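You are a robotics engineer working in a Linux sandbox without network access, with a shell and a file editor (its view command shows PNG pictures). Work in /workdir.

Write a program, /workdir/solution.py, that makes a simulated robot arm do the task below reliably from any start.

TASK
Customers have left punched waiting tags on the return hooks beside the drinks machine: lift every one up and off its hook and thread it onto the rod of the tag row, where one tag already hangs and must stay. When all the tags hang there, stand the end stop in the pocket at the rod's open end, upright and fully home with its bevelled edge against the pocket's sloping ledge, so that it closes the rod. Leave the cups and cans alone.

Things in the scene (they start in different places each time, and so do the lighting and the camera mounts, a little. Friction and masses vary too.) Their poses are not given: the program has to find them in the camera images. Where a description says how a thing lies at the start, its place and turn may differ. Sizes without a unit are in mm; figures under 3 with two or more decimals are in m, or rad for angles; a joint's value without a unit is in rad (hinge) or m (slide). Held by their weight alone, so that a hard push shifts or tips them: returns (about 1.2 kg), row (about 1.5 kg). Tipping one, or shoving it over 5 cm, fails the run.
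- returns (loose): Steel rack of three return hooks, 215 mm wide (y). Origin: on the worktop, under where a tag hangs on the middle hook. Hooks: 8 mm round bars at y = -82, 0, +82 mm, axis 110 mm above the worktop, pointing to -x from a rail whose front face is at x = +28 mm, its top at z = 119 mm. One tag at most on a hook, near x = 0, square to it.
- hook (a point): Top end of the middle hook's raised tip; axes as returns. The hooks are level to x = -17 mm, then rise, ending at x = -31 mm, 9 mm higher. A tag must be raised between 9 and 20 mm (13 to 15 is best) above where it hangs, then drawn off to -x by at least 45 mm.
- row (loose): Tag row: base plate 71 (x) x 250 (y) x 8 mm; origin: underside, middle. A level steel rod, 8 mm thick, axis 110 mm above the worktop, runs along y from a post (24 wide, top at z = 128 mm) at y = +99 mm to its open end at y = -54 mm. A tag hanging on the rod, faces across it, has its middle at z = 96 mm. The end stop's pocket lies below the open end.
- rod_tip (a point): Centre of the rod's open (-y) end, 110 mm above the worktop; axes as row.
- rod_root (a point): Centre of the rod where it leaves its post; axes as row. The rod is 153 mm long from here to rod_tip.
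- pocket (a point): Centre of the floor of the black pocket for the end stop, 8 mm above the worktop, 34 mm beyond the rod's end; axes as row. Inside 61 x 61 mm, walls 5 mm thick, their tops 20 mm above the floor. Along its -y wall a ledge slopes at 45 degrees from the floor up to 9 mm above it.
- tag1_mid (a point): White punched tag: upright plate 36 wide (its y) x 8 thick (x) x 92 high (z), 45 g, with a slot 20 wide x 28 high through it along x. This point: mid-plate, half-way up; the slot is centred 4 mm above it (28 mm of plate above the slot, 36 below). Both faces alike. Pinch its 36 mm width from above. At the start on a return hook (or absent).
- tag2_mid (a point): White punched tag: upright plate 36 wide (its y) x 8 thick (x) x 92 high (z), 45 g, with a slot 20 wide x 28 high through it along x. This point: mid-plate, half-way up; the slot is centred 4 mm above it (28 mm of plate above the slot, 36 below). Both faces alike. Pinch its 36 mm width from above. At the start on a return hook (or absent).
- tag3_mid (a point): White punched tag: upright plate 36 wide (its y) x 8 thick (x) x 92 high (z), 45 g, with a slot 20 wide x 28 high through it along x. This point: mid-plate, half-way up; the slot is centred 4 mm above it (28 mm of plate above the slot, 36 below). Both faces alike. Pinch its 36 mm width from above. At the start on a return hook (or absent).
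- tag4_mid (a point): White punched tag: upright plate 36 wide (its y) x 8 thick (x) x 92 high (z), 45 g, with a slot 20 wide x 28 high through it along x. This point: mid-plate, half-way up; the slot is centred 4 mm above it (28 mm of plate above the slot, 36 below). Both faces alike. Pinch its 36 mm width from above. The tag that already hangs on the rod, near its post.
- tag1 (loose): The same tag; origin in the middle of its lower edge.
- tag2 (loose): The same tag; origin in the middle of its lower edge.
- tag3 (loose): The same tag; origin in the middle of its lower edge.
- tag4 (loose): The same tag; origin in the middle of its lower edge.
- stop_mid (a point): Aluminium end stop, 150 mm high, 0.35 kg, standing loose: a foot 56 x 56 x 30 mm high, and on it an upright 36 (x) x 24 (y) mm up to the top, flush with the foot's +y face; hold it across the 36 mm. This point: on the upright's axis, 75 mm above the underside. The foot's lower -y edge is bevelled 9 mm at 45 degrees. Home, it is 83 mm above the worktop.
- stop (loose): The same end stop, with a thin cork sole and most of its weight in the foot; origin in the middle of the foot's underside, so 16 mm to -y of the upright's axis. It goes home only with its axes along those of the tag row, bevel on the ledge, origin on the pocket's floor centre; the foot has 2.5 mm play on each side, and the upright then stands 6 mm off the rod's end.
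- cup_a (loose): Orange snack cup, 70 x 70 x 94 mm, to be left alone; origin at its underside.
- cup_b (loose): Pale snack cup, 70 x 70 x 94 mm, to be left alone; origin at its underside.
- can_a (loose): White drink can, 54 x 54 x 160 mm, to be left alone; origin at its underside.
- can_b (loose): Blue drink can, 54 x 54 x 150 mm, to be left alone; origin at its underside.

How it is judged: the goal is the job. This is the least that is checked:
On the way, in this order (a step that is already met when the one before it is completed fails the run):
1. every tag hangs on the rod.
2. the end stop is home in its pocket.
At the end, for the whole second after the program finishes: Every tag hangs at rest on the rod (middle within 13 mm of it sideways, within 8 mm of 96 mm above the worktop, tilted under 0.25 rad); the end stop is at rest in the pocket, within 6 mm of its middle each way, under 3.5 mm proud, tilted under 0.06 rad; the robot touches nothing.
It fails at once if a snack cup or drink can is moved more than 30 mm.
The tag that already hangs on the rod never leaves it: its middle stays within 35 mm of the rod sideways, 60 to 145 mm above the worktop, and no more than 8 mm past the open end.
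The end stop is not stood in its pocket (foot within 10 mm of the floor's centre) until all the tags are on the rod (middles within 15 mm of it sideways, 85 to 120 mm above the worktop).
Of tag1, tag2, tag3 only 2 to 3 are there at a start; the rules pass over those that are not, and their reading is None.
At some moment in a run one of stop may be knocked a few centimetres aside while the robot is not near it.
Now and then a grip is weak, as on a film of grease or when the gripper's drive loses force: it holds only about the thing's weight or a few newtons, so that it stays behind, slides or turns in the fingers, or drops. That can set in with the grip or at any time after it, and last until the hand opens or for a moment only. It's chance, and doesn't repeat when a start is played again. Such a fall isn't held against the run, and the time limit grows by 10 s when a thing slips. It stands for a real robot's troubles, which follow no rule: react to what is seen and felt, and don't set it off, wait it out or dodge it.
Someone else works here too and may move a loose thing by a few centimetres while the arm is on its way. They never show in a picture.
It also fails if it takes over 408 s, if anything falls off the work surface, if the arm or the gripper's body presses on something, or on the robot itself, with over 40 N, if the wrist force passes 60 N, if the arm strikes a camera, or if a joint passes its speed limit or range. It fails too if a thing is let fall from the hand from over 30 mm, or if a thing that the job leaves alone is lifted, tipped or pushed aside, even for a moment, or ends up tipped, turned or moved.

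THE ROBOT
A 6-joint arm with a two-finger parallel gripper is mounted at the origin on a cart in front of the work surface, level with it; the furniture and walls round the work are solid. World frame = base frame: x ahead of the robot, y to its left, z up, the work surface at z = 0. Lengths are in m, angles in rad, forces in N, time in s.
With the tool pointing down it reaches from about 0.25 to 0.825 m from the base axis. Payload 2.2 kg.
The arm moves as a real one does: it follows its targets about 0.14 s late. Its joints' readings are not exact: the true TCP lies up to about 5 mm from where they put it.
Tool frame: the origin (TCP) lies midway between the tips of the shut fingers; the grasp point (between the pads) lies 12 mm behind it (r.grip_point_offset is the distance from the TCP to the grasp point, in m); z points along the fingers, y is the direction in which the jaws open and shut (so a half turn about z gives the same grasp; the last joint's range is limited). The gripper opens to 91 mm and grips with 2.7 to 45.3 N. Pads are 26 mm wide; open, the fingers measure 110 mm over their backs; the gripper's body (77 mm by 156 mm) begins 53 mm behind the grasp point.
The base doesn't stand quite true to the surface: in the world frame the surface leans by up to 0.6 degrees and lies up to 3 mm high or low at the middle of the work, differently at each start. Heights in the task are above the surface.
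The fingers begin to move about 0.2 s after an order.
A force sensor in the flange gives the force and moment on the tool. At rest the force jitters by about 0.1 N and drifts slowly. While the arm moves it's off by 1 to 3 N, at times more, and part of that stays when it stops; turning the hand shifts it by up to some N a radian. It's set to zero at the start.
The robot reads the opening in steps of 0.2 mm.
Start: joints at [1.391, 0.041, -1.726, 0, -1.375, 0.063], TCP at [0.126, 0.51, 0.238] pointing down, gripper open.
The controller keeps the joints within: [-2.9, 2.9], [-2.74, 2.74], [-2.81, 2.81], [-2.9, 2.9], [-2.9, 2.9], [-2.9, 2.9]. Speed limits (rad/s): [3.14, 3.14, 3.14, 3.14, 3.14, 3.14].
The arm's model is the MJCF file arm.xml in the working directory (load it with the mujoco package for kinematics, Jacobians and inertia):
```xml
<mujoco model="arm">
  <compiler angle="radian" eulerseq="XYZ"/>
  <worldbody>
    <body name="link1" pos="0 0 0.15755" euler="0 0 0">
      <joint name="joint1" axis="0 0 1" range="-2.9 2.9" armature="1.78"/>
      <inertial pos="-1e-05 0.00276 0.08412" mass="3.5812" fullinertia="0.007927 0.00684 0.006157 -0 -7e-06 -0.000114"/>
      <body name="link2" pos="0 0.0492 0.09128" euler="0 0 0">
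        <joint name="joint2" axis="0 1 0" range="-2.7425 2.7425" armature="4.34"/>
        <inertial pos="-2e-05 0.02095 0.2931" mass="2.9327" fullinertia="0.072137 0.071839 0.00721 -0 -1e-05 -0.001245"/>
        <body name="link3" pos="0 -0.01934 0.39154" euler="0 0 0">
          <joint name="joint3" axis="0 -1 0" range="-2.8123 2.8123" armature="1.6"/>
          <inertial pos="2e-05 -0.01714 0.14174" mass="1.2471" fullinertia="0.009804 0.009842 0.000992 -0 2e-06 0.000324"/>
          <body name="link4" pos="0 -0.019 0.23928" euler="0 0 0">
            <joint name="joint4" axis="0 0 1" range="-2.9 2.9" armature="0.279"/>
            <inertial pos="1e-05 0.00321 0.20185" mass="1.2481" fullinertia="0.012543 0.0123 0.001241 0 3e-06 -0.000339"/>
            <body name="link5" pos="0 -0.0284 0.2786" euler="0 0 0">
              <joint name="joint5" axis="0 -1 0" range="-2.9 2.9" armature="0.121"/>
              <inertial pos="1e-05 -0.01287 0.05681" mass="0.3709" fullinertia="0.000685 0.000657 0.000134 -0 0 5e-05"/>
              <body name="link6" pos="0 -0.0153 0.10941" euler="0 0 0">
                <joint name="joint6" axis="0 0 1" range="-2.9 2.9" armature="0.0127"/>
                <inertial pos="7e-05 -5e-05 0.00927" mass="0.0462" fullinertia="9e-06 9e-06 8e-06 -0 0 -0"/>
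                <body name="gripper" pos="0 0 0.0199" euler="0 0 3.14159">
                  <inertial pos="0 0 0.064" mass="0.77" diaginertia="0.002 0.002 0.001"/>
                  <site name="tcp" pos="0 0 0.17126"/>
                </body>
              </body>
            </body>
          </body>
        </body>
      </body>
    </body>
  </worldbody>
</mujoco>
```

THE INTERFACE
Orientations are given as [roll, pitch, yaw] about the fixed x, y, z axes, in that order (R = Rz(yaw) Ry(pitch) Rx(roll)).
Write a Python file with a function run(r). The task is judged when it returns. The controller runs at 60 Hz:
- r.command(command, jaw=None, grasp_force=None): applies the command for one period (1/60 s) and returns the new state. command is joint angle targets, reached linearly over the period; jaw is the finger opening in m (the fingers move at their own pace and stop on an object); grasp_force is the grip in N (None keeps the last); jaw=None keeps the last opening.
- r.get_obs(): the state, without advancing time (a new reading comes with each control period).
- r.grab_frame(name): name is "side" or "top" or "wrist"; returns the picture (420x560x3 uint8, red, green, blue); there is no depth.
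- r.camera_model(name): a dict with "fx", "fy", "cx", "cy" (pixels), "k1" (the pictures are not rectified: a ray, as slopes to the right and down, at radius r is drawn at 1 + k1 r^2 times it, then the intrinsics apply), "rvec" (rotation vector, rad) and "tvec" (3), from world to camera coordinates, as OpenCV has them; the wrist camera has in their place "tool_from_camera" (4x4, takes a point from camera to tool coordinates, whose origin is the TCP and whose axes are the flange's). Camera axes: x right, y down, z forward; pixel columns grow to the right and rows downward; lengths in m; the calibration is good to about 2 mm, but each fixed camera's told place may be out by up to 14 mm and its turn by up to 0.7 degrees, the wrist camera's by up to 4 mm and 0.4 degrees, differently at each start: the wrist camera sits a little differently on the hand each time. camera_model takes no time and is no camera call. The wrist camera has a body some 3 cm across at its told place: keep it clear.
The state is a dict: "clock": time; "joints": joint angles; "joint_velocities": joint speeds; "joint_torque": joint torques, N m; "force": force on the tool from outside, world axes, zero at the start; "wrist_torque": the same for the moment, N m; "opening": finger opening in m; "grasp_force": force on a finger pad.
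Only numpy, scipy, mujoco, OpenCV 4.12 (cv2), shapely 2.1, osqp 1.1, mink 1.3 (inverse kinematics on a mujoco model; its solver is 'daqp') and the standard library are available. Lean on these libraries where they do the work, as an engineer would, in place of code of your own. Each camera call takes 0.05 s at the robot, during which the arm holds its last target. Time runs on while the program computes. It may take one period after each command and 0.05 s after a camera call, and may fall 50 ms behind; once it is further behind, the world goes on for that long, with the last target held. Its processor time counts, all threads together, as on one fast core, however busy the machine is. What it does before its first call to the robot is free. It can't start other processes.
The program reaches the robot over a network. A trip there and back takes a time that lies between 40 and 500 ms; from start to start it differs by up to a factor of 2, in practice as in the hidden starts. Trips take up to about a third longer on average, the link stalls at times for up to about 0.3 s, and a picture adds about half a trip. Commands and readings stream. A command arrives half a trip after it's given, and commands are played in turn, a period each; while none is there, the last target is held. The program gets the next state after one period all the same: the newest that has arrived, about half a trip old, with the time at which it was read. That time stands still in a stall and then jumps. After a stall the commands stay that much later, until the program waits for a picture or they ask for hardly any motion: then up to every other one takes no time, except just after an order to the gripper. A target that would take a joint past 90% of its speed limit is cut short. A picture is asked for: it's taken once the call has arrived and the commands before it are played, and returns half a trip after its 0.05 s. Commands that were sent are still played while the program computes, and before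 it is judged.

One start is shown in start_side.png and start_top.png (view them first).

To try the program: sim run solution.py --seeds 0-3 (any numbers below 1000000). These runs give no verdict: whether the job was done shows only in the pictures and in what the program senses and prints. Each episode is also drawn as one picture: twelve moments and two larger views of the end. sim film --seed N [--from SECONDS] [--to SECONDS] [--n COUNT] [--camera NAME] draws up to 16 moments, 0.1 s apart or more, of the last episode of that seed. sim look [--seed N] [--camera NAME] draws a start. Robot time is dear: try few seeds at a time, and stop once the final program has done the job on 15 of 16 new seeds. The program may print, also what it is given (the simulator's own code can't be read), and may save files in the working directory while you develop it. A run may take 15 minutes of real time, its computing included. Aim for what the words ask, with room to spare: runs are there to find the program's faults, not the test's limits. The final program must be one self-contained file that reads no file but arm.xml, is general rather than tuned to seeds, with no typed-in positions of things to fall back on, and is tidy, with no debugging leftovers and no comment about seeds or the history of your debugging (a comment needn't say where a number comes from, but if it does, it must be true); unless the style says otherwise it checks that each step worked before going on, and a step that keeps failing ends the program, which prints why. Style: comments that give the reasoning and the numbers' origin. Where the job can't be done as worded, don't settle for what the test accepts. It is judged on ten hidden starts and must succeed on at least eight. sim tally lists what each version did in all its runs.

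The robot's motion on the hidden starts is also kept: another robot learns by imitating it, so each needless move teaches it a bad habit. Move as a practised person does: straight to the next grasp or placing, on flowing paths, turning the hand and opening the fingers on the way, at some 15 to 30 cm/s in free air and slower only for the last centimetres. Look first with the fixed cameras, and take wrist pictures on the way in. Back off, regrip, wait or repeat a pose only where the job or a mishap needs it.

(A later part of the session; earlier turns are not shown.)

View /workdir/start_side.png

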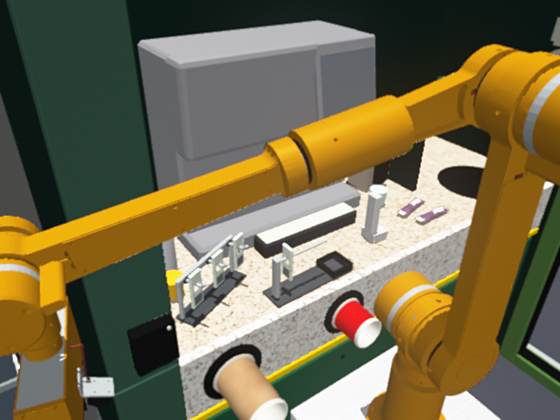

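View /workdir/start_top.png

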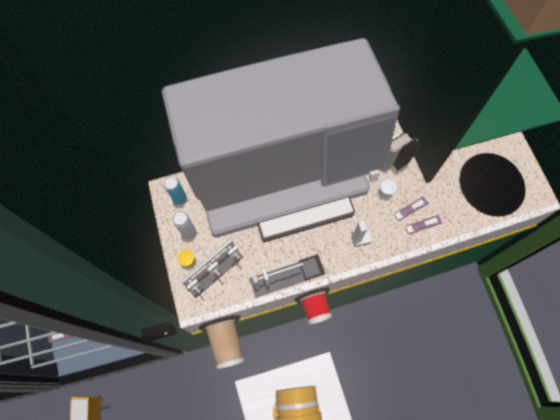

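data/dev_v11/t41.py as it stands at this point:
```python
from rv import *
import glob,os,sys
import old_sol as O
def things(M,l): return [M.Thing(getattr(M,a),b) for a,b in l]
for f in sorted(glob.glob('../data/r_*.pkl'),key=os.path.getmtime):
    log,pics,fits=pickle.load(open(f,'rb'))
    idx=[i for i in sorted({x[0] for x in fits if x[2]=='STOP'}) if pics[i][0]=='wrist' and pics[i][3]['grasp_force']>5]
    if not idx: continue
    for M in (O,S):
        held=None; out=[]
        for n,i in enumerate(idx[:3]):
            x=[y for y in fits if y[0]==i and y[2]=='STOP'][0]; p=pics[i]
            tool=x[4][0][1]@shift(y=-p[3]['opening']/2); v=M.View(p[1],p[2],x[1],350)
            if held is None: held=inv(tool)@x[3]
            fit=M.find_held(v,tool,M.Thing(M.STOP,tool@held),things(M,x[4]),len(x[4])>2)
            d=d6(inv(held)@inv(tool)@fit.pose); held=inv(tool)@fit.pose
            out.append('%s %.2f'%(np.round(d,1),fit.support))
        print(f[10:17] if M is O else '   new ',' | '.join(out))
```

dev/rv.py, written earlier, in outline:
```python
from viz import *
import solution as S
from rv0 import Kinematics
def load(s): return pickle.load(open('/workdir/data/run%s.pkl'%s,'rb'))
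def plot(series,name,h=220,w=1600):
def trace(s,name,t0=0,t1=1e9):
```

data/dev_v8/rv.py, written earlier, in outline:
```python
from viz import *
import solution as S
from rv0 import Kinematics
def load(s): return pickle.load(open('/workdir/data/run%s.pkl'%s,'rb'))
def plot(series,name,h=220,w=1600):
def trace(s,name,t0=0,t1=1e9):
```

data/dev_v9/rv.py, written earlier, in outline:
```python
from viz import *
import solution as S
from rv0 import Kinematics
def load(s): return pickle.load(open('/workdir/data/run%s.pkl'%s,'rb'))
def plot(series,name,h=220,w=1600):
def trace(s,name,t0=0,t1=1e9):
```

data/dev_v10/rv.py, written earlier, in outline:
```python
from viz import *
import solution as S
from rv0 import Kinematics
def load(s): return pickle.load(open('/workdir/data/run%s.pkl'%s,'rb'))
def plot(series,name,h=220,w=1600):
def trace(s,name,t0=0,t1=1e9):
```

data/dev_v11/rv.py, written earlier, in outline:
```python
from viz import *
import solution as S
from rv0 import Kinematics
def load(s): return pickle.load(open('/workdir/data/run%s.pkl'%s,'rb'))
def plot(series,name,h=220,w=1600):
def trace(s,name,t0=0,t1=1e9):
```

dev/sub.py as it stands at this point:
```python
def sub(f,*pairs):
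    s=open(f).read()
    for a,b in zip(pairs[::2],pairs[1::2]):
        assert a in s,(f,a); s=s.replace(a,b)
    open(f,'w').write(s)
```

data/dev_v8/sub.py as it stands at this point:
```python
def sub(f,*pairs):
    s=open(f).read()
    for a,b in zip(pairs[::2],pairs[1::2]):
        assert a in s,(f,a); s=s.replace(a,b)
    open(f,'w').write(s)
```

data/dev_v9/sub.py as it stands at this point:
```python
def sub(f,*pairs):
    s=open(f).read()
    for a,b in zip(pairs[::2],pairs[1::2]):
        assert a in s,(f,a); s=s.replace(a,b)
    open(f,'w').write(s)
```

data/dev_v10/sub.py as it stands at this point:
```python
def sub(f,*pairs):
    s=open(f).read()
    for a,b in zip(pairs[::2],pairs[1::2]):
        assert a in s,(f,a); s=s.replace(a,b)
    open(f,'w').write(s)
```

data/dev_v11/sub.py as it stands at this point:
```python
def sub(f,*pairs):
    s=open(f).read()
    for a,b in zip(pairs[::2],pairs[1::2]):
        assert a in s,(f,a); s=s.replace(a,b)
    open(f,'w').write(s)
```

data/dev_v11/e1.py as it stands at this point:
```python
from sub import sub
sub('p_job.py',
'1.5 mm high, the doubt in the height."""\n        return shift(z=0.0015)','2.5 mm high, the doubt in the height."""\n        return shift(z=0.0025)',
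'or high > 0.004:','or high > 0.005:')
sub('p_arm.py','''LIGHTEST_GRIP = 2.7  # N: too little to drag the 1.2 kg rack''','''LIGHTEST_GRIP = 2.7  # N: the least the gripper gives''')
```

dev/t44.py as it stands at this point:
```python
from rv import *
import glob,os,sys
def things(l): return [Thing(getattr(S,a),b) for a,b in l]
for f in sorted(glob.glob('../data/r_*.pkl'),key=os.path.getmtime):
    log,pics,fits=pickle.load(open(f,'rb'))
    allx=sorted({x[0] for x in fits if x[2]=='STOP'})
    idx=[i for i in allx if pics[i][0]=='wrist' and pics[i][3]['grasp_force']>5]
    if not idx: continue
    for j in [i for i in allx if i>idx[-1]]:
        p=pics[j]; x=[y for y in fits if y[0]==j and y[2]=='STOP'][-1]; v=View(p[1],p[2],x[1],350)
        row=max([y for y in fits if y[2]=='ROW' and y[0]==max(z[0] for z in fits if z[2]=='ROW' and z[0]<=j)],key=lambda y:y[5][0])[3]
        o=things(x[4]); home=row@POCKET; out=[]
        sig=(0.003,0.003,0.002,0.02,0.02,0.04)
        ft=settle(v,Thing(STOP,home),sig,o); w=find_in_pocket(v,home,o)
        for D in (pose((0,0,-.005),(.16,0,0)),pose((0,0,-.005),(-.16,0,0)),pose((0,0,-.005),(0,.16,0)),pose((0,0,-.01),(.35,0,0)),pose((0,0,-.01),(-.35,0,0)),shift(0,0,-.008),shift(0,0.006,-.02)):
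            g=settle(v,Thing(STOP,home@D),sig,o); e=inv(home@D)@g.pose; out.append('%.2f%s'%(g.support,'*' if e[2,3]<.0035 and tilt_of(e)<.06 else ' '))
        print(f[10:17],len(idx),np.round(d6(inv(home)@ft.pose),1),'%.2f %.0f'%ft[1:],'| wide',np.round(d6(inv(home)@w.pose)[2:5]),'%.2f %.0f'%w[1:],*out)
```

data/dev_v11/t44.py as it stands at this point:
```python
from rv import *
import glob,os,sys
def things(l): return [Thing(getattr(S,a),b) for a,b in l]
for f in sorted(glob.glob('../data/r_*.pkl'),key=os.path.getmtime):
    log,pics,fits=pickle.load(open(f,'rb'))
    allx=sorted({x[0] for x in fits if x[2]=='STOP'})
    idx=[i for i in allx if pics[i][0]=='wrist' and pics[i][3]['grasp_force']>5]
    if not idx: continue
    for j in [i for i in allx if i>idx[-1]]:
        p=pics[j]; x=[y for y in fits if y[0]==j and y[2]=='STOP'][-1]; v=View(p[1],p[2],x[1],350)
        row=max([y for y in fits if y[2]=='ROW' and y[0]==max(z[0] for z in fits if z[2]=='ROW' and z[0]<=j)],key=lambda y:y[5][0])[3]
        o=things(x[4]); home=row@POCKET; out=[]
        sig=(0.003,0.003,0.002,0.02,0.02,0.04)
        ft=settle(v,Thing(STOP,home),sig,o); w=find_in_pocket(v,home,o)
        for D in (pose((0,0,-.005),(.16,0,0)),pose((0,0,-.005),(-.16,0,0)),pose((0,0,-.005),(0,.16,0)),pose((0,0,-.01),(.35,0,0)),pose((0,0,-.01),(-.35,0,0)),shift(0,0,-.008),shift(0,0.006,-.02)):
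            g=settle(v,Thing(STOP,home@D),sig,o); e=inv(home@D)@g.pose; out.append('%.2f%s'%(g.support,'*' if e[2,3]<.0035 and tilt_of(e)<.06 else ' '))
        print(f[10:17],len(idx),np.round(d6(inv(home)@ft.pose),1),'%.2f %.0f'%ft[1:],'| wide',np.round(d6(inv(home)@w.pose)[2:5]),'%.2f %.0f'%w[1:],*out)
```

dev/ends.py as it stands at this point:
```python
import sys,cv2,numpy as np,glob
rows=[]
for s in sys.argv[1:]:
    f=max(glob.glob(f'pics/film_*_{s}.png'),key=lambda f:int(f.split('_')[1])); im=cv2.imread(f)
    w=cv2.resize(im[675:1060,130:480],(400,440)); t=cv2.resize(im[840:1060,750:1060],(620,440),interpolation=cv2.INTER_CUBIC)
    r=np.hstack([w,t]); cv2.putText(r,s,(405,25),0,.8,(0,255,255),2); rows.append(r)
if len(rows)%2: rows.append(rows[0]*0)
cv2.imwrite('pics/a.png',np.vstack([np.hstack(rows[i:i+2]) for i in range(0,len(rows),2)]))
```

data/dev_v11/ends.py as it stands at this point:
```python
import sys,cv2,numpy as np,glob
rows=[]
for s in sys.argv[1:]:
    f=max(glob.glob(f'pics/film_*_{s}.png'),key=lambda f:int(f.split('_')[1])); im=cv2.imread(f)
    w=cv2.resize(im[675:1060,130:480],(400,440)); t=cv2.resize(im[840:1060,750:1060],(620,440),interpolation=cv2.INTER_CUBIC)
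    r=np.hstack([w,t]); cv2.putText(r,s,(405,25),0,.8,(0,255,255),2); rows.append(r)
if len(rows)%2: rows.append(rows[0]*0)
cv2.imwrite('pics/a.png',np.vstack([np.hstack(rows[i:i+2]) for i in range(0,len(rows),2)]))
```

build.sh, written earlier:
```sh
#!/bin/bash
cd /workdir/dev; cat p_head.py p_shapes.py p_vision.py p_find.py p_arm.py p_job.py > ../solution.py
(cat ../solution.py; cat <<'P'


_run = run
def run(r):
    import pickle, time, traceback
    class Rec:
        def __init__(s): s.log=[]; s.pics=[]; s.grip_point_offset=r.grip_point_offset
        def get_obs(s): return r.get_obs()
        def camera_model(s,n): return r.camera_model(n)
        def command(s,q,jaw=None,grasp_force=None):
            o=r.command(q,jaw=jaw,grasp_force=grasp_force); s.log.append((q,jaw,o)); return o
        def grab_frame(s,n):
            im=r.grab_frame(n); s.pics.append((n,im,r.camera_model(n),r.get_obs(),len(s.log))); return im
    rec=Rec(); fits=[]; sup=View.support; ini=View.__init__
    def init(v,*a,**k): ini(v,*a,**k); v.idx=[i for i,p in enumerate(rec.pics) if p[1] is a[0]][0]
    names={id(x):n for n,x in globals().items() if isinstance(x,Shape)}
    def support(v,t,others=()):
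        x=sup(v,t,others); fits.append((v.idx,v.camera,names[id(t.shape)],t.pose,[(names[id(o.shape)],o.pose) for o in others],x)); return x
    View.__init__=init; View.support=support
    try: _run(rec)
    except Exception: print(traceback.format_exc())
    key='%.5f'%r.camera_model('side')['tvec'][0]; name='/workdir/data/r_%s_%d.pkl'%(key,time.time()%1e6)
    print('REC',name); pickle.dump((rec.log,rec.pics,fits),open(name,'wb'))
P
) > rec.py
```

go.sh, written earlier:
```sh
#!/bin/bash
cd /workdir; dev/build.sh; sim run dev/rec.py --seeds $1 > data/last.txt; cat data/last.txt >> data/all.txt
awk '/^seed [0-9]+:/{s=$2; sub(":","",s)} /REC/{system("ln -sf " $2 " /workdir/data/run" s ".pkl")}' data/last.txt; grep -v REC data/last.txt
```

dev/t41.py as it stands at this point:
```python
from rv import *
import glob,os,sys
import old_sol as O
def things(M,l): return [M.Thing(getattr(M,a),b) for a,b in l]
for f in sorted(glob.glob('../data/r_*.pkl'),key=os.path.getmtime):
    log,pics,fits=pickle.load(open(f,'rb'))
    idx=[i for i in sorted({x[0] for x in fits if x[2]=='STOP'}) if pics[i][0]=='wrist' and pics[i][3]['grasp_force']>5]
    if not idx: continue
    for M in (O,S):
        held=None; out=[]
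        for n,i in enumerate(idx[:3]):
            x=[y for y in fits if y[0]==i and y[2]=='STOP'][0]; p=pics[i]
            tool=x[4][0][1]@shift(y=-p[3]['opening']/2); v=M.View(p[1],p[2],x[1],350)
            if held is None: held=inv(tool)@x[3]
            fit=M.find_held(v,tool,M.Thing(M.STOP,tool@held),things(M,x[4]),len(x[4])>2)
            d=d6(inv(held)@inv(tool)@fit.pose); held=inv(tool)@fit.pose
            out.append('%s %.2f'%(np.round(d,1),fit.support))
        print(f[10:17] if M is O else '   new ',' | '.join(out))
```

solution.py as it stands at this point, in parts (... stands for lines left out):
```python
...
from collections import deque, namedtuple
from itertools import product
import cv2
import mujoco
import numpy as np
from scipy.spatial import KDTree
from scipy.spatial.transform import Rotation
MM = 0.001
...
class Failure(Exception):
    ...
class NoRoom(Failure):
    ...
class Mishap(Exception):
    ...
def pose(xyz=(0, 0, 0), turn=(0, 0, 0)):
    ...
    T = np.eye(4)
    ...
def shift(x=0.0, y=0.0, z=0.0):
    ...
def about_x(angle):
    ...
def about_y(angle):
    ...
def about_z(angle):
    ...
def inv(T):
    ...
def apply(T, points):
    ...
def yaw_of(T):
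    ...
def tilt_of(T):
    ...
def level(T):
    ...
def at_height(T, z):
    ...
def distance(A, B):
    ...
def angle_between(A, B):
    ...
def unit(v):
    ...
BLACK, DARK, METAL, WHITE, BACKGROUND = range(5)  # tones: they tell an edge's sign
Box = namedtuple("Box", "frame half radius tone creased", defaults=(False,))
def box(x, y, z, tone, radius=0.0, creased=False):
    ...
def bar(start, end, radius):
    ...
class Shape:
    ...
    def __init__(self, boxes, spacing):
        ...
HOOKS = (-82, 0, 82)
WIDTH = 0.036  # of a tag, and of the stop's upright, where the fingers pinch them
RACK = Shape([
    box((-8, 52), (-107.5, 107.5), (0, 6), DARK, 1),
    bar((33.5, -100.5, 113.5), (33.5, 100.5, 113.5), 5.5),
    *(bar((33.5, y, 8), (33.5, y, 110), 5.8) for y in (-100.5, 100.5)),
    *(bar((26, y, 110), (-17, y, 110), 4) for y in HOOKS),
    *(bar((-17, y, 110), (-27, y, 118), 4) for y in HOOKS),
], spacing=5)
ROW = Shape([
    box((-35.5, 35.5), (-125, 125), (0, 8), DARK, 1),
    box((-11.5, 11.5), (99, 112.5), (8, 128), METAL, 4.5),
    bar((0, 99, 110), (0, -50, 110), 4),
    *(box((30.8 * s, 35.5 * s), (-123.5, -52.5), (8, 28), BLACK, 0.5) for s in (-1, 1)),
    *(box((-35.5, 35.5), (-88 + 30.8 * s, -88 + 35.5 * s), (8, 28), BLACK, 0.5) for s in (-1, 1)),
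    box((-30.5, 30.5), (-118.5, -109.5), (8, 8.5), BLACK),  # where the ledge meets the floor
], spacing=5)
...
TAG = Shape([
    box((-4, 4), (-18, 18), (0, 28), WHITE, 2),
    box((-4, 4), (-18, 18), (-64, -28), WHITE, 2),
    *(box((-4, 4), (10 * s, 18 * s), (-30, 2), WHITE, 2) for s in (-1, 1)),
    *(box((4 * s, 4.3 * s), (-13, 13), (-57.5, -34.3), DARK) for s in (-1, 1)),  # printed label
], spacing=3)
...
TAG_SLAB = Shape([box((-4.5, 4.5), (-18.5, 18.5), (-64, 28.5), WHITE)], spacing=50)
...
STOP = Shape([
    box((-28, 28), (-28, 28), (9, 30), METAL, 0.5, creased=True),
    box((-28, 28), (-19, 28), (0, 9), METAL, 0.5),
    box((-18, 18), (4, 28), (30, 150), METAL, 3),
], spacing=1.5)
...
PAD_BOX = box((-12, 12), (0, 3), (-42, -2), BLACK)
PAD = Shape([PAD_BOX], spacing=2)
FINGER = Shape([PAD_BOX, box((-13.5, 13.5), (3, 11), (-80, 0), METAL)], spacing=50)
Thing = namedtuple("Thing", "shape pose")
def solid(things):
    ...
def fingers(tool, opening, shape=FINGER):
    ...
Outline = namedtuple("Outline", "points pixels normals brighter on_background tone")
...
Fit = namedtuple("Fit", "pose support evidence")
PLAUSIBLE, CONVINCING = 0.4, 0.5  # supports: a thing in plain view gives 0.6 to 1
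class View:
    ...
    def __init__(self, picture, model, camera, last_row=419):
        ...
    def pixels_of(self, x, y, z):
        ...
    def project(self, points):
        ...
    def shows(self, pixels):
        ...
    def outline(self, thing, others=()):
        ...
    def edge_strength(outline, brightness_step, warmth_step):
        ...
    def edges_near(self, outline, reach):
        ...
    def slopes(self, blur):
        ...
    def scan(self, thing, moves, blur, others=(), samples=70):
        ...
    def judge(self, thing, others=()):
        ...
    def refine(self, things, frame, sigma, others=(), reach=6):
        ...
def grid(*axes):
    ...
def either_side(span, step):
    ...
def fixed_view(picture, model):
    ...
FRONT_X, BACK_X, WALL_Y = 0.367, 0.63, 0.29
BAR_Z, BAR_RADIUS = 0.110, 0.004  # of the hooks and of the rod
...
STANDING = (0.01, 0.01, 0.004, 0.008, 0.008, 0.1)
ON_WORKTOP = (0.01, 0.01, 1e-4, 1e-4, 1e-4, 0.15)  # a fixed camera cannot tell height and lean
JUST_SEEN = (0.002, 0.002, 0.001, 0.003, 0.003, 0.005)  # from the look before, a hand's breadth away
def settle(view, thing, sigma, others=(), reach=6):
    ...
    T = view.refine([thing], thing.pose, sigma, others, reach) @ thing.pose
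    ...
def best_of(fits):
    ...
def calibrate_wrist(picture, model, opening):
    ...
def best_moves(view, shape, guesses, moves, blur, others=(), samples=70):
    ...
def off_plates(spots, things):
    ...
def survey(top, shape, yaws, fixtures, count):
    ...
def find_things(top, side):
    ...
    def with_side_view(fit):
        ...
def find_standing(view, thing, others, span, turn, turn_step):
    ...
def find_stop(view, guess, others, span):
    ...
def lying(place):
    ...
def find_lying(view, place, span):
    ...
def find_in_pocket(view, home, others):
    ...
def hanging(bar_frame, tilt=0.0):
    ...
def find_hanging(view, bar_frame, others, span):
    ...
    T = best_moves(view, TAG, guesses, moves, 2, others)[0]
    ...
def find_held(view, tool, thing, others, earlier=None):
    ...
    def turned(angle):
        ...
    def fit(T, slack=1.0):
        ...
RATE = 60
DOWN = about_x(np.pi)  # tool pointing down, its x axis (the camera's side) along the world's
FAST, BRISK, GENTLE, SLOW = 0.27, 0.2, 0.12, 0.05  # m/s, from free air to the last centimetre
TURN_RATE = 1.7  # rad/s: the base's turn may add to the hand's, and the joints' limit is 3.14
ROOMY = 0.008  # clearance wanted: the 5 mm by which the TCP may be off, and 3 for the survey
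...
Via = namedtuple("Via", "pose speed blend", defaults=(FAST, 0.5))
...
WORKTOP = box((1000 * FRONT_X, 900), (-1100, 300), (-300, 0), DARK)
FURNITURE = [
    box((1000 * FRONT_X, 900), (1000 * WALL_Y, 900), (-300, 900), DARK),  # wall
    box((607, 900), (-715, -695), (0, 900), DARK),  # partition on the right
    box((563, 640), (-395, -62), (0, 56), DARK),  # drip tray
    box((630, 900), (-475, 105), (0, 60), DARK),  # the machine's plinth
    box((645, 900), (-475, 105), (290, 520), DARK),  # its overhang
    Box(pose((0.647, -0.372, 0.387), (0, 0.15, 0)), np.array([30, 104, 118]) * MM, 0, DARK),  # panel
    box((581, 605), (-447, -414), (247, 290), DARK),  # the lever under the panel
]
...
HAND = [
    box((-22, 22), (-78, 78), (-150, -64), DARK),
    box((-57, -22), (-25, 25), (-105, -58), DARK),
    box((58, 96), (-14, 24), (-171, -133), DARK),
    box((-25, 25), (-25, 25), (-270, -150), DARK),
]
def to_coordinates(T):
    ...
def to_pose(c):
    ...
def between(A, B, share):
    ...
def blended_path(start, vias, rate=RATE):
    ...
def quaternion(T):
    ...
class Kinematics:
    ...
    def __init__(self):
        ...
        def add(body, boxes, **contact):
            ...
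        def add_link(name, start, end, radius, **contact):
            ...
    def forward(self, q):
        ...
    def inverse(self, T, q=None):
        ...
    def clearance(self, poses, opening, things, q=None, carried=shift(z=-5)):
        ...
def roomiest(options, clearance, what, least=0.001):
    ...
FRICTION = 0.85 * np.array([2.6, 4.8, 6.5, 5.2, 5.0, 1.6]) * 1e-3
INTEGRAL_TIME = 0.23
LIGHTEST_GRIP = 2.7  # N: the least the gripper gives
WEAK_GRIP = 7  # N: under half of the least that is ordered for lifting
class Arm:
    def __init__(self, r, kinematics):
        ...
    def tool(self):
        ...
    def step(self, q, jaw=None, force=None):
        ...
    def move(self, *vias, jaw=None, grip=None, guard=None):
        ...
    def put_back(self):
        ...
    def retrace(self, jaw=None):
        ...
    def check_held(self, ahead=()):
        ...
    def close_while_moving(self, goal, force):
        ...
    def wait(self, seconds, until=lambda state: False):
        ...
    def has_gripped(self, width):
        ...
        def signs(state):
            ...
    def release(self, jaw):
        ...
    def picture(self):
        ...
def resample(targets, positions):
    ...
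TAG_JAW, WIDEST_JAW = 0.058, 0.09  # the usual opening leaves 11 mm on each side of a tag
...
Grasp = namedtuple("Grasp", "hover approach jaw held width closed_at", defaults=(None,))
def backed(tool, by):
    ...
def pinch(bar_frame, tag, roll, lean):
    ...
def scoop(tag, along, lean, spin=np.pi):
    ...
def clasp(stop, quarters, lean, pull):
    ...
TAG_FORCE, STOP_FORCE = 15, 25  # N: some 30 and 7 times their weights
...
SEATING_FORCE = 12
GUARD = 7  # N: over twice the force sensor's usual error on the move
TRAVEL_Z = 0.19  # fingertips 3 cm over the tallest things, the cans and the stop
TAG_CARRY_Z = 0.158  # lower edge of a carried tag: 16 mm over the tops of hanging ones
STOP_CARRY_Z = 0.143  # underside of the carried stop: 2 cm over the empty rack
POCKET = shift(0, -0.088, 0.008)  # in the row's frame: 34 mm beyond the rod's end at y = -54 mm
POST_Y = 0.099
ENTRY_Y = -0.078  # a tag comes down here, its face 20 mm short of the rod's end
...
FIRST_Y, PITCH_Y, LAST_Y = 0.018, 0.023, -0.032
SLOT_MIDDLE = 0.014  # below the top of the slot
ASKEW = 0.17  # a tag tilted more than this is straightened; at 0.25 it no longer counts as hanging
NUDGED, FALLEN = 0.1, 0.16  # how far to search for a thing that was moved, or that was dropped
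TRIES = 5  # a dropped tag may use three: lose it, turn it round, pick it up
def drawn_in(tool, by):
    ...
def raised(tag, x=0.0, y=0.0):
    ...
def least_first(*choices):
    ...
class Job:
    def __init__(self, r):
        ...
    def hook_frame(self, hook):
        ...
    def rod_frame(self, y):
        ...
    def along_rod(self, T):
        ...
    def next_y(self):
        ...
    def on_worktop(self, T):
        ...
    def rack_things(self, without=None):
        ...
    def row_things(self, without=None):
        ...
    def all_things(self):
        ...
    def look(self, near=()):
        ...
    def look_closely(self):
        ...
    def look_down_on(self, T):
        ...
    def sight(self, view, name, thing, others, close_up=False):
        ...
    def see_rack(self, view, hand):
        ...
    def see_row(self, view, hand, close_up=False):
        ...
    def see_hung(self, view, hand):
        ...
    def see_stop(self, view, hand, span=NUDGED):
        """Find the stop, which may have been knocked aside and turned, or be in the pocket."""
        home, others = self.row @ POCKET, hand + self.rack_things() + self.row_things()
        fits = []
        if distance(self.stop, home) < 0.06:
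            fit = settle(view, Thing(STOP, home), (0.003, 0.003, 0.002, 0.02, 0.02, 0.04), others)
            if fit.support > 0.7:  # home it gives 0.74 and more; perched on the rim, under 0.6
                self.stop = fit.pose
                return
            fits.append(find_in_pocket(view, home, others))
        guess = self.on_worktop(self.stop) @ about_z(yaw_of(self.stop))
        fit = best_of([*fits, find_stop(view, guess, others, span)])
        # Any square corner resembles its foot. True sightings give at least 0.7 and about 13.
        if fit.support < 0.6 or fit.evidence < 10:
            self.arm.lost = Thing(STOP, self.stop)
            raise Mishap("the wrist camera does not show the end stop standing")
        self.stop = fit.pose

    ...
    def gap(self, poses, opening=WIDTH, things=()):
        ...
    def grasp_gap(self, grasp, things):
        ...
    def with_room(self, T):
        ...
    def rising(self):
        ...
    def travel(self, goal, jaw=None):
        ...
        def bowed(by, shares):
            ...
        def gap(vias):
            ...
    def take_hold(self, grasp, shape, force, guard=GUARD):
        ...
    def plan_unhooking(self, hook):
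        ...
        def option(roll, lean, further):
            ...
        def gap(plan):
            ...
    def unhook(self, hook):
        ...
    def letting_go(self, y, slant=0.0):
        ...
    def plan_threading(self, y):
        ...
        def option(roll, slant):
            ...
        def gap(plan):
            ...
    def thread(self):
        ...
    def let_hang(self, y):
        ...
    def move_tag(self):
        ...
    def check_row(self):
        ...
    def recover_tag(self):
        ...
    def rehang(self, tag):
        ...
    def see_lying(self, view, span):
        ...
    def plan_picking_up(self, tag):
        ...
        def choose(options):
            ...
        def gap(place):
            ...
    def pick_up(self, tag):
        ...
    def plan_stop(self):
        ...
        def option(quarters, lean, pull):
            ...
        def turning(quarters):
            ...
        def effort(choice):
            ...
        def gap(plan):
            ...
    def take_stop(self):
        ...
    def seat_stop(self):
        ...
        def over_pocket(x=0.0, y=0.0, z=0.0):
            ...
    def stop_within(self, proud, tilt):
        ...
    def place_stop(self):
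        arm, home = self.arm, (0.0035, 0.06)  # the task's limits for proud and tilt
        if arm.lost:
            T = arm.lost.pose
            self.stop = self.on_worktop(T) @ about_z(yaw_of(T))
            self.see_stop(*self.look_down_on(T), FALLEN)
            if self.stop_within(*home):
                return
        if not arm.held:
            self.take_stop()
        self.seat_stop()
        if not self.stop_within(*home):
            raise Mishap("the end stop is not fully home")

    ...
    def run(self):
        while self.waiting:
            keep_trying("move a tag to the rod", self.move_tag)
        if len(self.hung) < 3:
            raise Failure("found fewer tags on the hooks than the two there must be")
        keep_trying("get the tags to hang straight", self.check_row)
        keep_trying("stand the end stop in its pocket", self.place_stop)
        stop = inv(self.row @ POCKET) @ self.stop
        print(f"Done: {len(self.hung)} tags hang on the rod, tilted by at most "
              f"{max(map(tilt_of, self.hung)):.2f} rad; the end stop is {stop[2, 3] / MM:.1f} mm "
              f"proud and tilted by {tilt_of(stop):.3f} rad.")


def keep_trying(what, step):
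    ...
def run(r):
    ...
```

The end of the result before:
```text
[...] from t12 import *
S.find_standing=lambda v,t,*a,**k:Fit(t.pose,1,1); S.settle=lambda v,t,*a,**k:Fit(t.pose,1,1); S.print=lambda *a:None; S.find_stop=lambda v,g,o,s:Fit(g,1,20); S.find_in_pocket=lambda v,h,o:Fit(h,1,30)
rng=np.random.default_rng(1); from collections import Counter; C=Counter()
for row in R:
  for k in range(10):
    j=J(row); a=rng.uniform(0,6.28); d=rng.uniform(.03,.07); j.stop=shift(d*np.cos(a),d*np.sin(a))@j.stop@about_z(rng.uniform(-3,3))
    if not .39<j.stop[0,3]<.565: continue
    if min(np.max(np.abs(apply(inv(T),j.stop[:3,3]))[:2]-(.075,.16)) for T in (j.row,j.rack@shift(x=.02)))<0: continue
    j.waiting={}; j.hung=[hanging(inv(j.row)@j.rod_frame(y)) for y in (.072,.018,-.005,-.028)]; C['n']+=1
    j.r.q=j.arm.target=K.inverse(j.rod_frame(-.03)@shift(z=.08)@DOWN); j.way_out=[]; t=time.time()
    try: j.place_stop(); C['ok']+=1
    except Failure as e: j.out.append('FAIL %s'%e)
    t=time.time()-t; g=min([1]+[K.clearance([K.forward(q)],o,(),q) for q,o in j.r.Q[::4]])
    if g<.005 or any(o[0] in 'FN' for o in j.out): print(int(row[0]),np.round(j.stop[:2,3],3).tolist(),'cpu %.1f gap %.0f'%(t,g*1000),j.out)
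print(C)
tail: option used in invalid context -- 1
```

```bash
cd /workdir/dev && tail -n1 ../data/o1; tail -n1 ../data/o2; grep FAIL ../data/o2; python t41.py | grep -A1 0.24421; cat > t48.py <<'E'
from rv import *
import glob,os
import old_sol as O
def things(M,l): return [M.Thing(getattr(M,a),b) for a,b in l]
D=[]
for f in sorted(glob.glob('../data/r_*.pkl'),key=os.path.getmtime):
    log,pics,fits=pickle.load(open(f,'rb'))
    for i,p in enumerate(pics):
        if p[0]=='wrist' and 10<p[3]['grasp_force']<16:
            xs=[y for y in fits if y[0]==i]
            if not xs or xs[0][2]!='TAG' or len(xs[0][4])!=2: continue
            x=xs[0]; tool=x[4][0][1]@shift(y=-p[3]['opening']/2)
            a,b=[M.find_held(M.View(p[1],p[2],x[1],350),tool,M.Thing(M.TAG,x[3]),things(M,x[4])) for M in (O,S)]
            D.append(np.r_[d6(inv(a.pose)@b.pose),100*(b.support-a.support)])
D=np.array(D); print(len(D),np.abs(D).max(0),D.std(0))
E
python t48.py; cat > t49.py <<'E'
exec(open('t18.py').read().replace("    if g<.005","    h=j.g.held; C[('side %.0f lean %.1f'%(inv(h)[1,0],h[0,2])).replace('-0.0','0.0')]+=1; TT.append(j.r.t)\n    if 0 and g<.005").replace("rng=np","TT=[]; th=J.take_hold\ndef t2(j,g,*a,**k): j.g=g; th(j,g,*a,**k)\nJ.take_hold=t2; J.g=Grasp(0,0,0,np.eye(4),0)\nrng=np").replace("if 0 and g<.005 or any(o[0] in 'FN' for o in j.out)","if 0")); print(np.mean(TT))
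E
python t49.py
```

```text
Counter({'n': 415, 'ok': 413})
Counter({'n': 415, 'ok': 413})
109 [0.545, -0.368] cpu 0.2 gap 1000 ['FAIL no room to pick up the end stop']
111 [0.534, -0.484] cpu 0.2 gap 1000 ['FAIL no room to pick up the end stop']
0.24421 [-0.  -0.  -0.1  0.6  0.3 -0.3] 0.83 | [ 0.   0.1 -0.   0.6 -0.1  0.1] 0.93 | [-0.   0.1  0.   0.3  0.1 -0.1] 0.92
   new  [-0.  -0.  -0.1  0.6  0.3 -0.3] 0.83 | [ 0.   0.1 -0.   0.6 -0.1  0.1] 0.93 | [-0.   0.1  0.   0.3  0.1 -0.1] 0.92
71 [0.47 0.09 0.63 1.06 7.07 1.39 0.97] [0.13 0.02 0.2  0.16 1.74 0.38 0.23]
Counter({'n': 415, 'ok': 413, 'side -1 lean 0.0': 183, 'side 1 lean 0.0': 130, 'side -1 lean 0.2': 22, 'side -1 lean -0.2': 20, 'side -1 lean -0.6': 15, 'side -1 lean -0.4': 14, 'side -0 lean 0.4': 9, 'side 1 lean -0.2': 5, 'side 1 lean -0.4': 3, 'side 1 lean 0.2': 3, 'side 0 lean 0.2': 2, 'side 0 lean 0.0': 2, 'side 0 lean 0.6': 1, 'side 1 lean 0.4': 1, 'side 0 lean -0.4': 1, 'side 0 lean -0.2': 1, 'side -0 lean 0.0': 1, 'side -0 lean 0.2': 1, 'side 0 lean -0.6': 1})
9.380602409638604
```

```bash
cd /workdir && dev/go.sh 403,200 | grep -v "hung\|hook" | awk '/^seed/||/peaks/{print;p=0} / stop \[/{p=1} p'
```

```text
seed 403: ran (44.47 s, 1.55 s of it while the program computed)
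  peaks (forces smoothed over 0.04 s; joint_speed as a share of its limit): {'wrist_N': 15.27, 'joint_speed': 0.53}; upsets: ['stop was moved 28 mm at 12.7 s', 'stop knocked at 23.3 s']
    31.4 stop [ 438.5 -469.2    4.5   -0.    -0.  -705. ] [ 503.3 -444.6    2.    -4.8    0.3 -556.8] 0.91 16.8
    31.4 grasp [  513.5  -428.    107.3   208.3   114.3 -2119.5] 0.066
    37.4   held [-1.5  0.2  0.9 -5.4 10.3 -1.1] 0.84 24.9 0.036 [ 4.9 -3.2 -4. ]
    37.4 row [ 437.3 -262.    -0.5   -3.2    5.7   67. ] 0.86
    39.3   held [ 0.1 -0.4  0.4 -4.1 -0.2  0.7] 0.87 12.0 0.036 [ 4.7 -3.2 -4.1]
    39.3 row [ 440.4 -264.3    0.7   -3.9    5.3   62.2] 0.88
    39.3   stop in pocket [-2.4  0.9 27.1 -3.6  0.2  5.7]
    41.0   held [-0.1 -0.2  0.4 -2.4  0.5 -0.7] 0.88 12.0 0.036 [ 3.1 -0.9  6. ]
    41.0 row [ 440.5 -264.2    1.6   -4.5    5.2   59.8] 0.94
    41.0   stop in pocket [ 0.4  0.1  1.8 -1.2  0.1  1.7]
    43.0 row [ 440.2 -264.     1.6   -5.3    5.7   58.5] 0.92
    43.0 seated 0.82
    43.0   stop at rest [  0.2   0.1   0.6 -12.    1.9   5.3]
    Done: 3 tags hang on the rod, tilted by at most 0.07 rad; the end stop is 0.6 mm proud and tilted by 0.012 rad.
seed 200: ran (37.25 s, 1.04 s of it while the program computed)
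  peaks (forces smoothed over 0.04 s; joint_speed as a share of its limit): {'wrist_N': 4.66, 'joint_speed': 0.59}
    25.8 stop [ 515.2 -441.8    4.1    0.    -0.   707.9] [  508.8  -436.1     2.1    10.6    -5.3 -2409.1] 0.95 18.5
    25.8 grasp [ 520.6 -450.2  107.5  -80.9 -197.1 -835.9] 0.066
    30.8   held [-0.4  0.4  1.2 12.5  3.3 -1. ] 0.79 24.9 0.036 [-0.5  0.7 -4.4]
    30.8 row [ 435.  -197.9    0.9   -4.5  -15.2  -42.5] 0.87
    32.7   held [ 0.   0.2  0.1  0.9  0.  -0.1] 0.85 12.0 0.036 [-0.8  0.6 -3.9]
    32.7 row [ 436.4 -199.4    1.1   -4.5  -16.   -44.6] 0.92
    32.7   stop in pocket [-1.   0.6 27.9  1.2  0.7  2.2]
    34.1   held [-0.   0.4  0.   3.   0.1 -0.1] 0.91 12.0 0.036 [-0.3  0.6 -3.4]
    34.1 row [ 436.3 -199.5    1.2   -4.4  -16.4  -44.9] 0.94
    34.1   stop in pocket [0.1 0.5 1.  2.9 0.5 0.3]
    35.8 row [ 436.2 -199.2    1.1   -4.1  -16.5  -45. ] 0.91
    35.8 seated 0.87
    35.8   stop at rest [ 0.3  1.6  3.3 24.9 -4.   1.6]
    Done: 3 tags hang on the rod, tilted by at most 0.05 rad; the end stop is 3.3 mm proud and tilted by 0.025 rad.
seed 200 drawn, picture: /workdir/pics/film_70_200.png
seed 403 drawn, picture: /workdir/pics/film_70_403.png
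```

```bash
cd /workdir/dev && cat > e1.py <<'E'
from sub import sub
sub('p_job.py',
'''        arm, home = self.arm, (0.0035, 0.06)  # the task's limits for proud and tilt
''','''        # Seen from above, a stop that is home may read 3 mm proud. One that truly is proud must
        # rest on the ledge or the rim, and so shows by its tilt, for which 0.06 is the task's limit.
        arm, home = self.arm, (0.005, 0.06)
''','''the end stop is {stop''','''the end stop reads {stop''')
sub('p_job.py','''f"proud and tilted by {tilt_of(stop):.3f} rad.")''','''f"proud and {tilt_of(stop):.3f} rad tilted.")''')
sub('p_job.py','# home it gives 0.74 and more; perched on the rim, under 0.6','# home it gives 0.75 and more; perched on the rim, under 0.6')
E
python e1.py; cd ..; dev/build.sh; awk 'length>104' solution.py; cd dev; python t44.py | grep " 1 \[" | cut -c1-80; cd ..;  md5sum solution.py | tee data/final.md5; sim run solution.py --seeds 500-503 2>&1 | tee -a data/final3.txt; python dev/ends.py 500 501 502 503
```

View /workdir/pics/a.png

```text
0.21319 1 [ -3.    1.2  -1.5  15.3 -20.6  -5.9] 0.39 -1 | wide [  14.    3. -464
0.21319 1 [ -4.3   2.2  -1.   11.3 -13.9   2.4] 0.28 -4 | wide [  12.    3. -466
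0.21319 1 [ 1.5  0.5 -0.4  1.3  5.3  8.7] 0.42 1 | wide [  12.    0. -455.] 0.74
0.21319 1 [-4.4  1.4  1.1  3.  -2.5 30.9] 0.22 -7 | wide [  13.    3. -457.] 0.9
0.21319 1 [-0.3  1.3 -0.6  7.3 16.2 12.2] 0.49 3 | wide [  11.    0. -442.] 0.74
0.21319 1 [-2.2 -0.5  1.  -9.2  0.8 84.1] 0.24 -6 | wide [  13.    2. -443.] 0.9
0.21319 1 [-1.1  1.5 -0.7  8.4 21.5  9.4] 0.47 3 | wide [  11.   -1. -426.] 0.75
0.21319 1 [ 2.2  2.5  0.4 16.4  7.4  8.4] 0.33 -3 | wide [  12.    2. -432.] 0.9
0.21319 1 [  4.7  -1.3  -0.    5.5 -40.5  -0.9] 0.49 3 | wide [ 14. 259. 166.] 0
e70bfd6db75264faef0d197952afe53e  solution.py
seed 500: ran (47.23 s, 1.49 s of it while the program computed)
  peaks (forces smoothed over 0.04 s; joint_speed as a share of its limit): {'wrist_N': 25.89, 'joint_speed': 0.52}; upsets: ['stop was moved 22 mm at 28.5 s']
  printed:
    While trying to stand the end stop in its pocket: the hand met something in its way
    Done: 3 tags hang on the rod, tilted by at most 0.03 rad; the end stop reads -1.3 mm proud and 0.010 rad tilted.
seed 501: ran (53.02 s, 1.57 s of it while the program computed)
  peaks (forces smoothed over 0.04 s; joint_speed as a share of its limit): {'wrist_N': 6.53, 'joint_speed': 0.63}; upsets: ['stop knocked at 35.8 s']
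  printed:
    While trying to stand the end stop in its pocket: the fingers lost what they held
    Done: 4 tags hang on the rod, tilted by at most 0.07 rad; the end stop reads 1.0 mm proud and 0.007 rad tilted.
seed 502: ran (56.71 s, 1.08 s of it while the program computed)
  peaks (forces smoothed over 0.04 s; joint_speed as a share of its limit): {'wrist_N': 6.89, 'joint_speed': 0.48}; upsets: ['stop was moved 20 mm at 6.6 s']
  printed:
    While trying to move a tag to the rod: the grip was weak
    Done: 4 tags hang on the rod, tilted by at most 0.05 rad; the end stop reads 0.3 mm proud and 0.004 rad tilted.
seed 503: ran (50.83 s, 1.08 s of it while the program computed)
  peaks (forces smoothed over 0.04 s; joint_speed as a share of its limit): {'wrist_N': 6.31, 'joint_speed': 0.68}; upsets: ['stop knocked at 8.3 s']
  printed:
    Done: 4 tags hang on the rod, tilted by at most 0.04 rad; the end stop reads 0.0 mm proud and 0.007 rad tilted.
seed 500 drawn, picture: /workdir/pics/film_74_500.png
seed 501 drawn, picture: /workdir/pics/film_74_501.png
seed 502 drawn, picture: /workdir/pics/film_74_502.png
seed 503 drawn, picture: /workdir/pics/film_74_503.png
4 run
```

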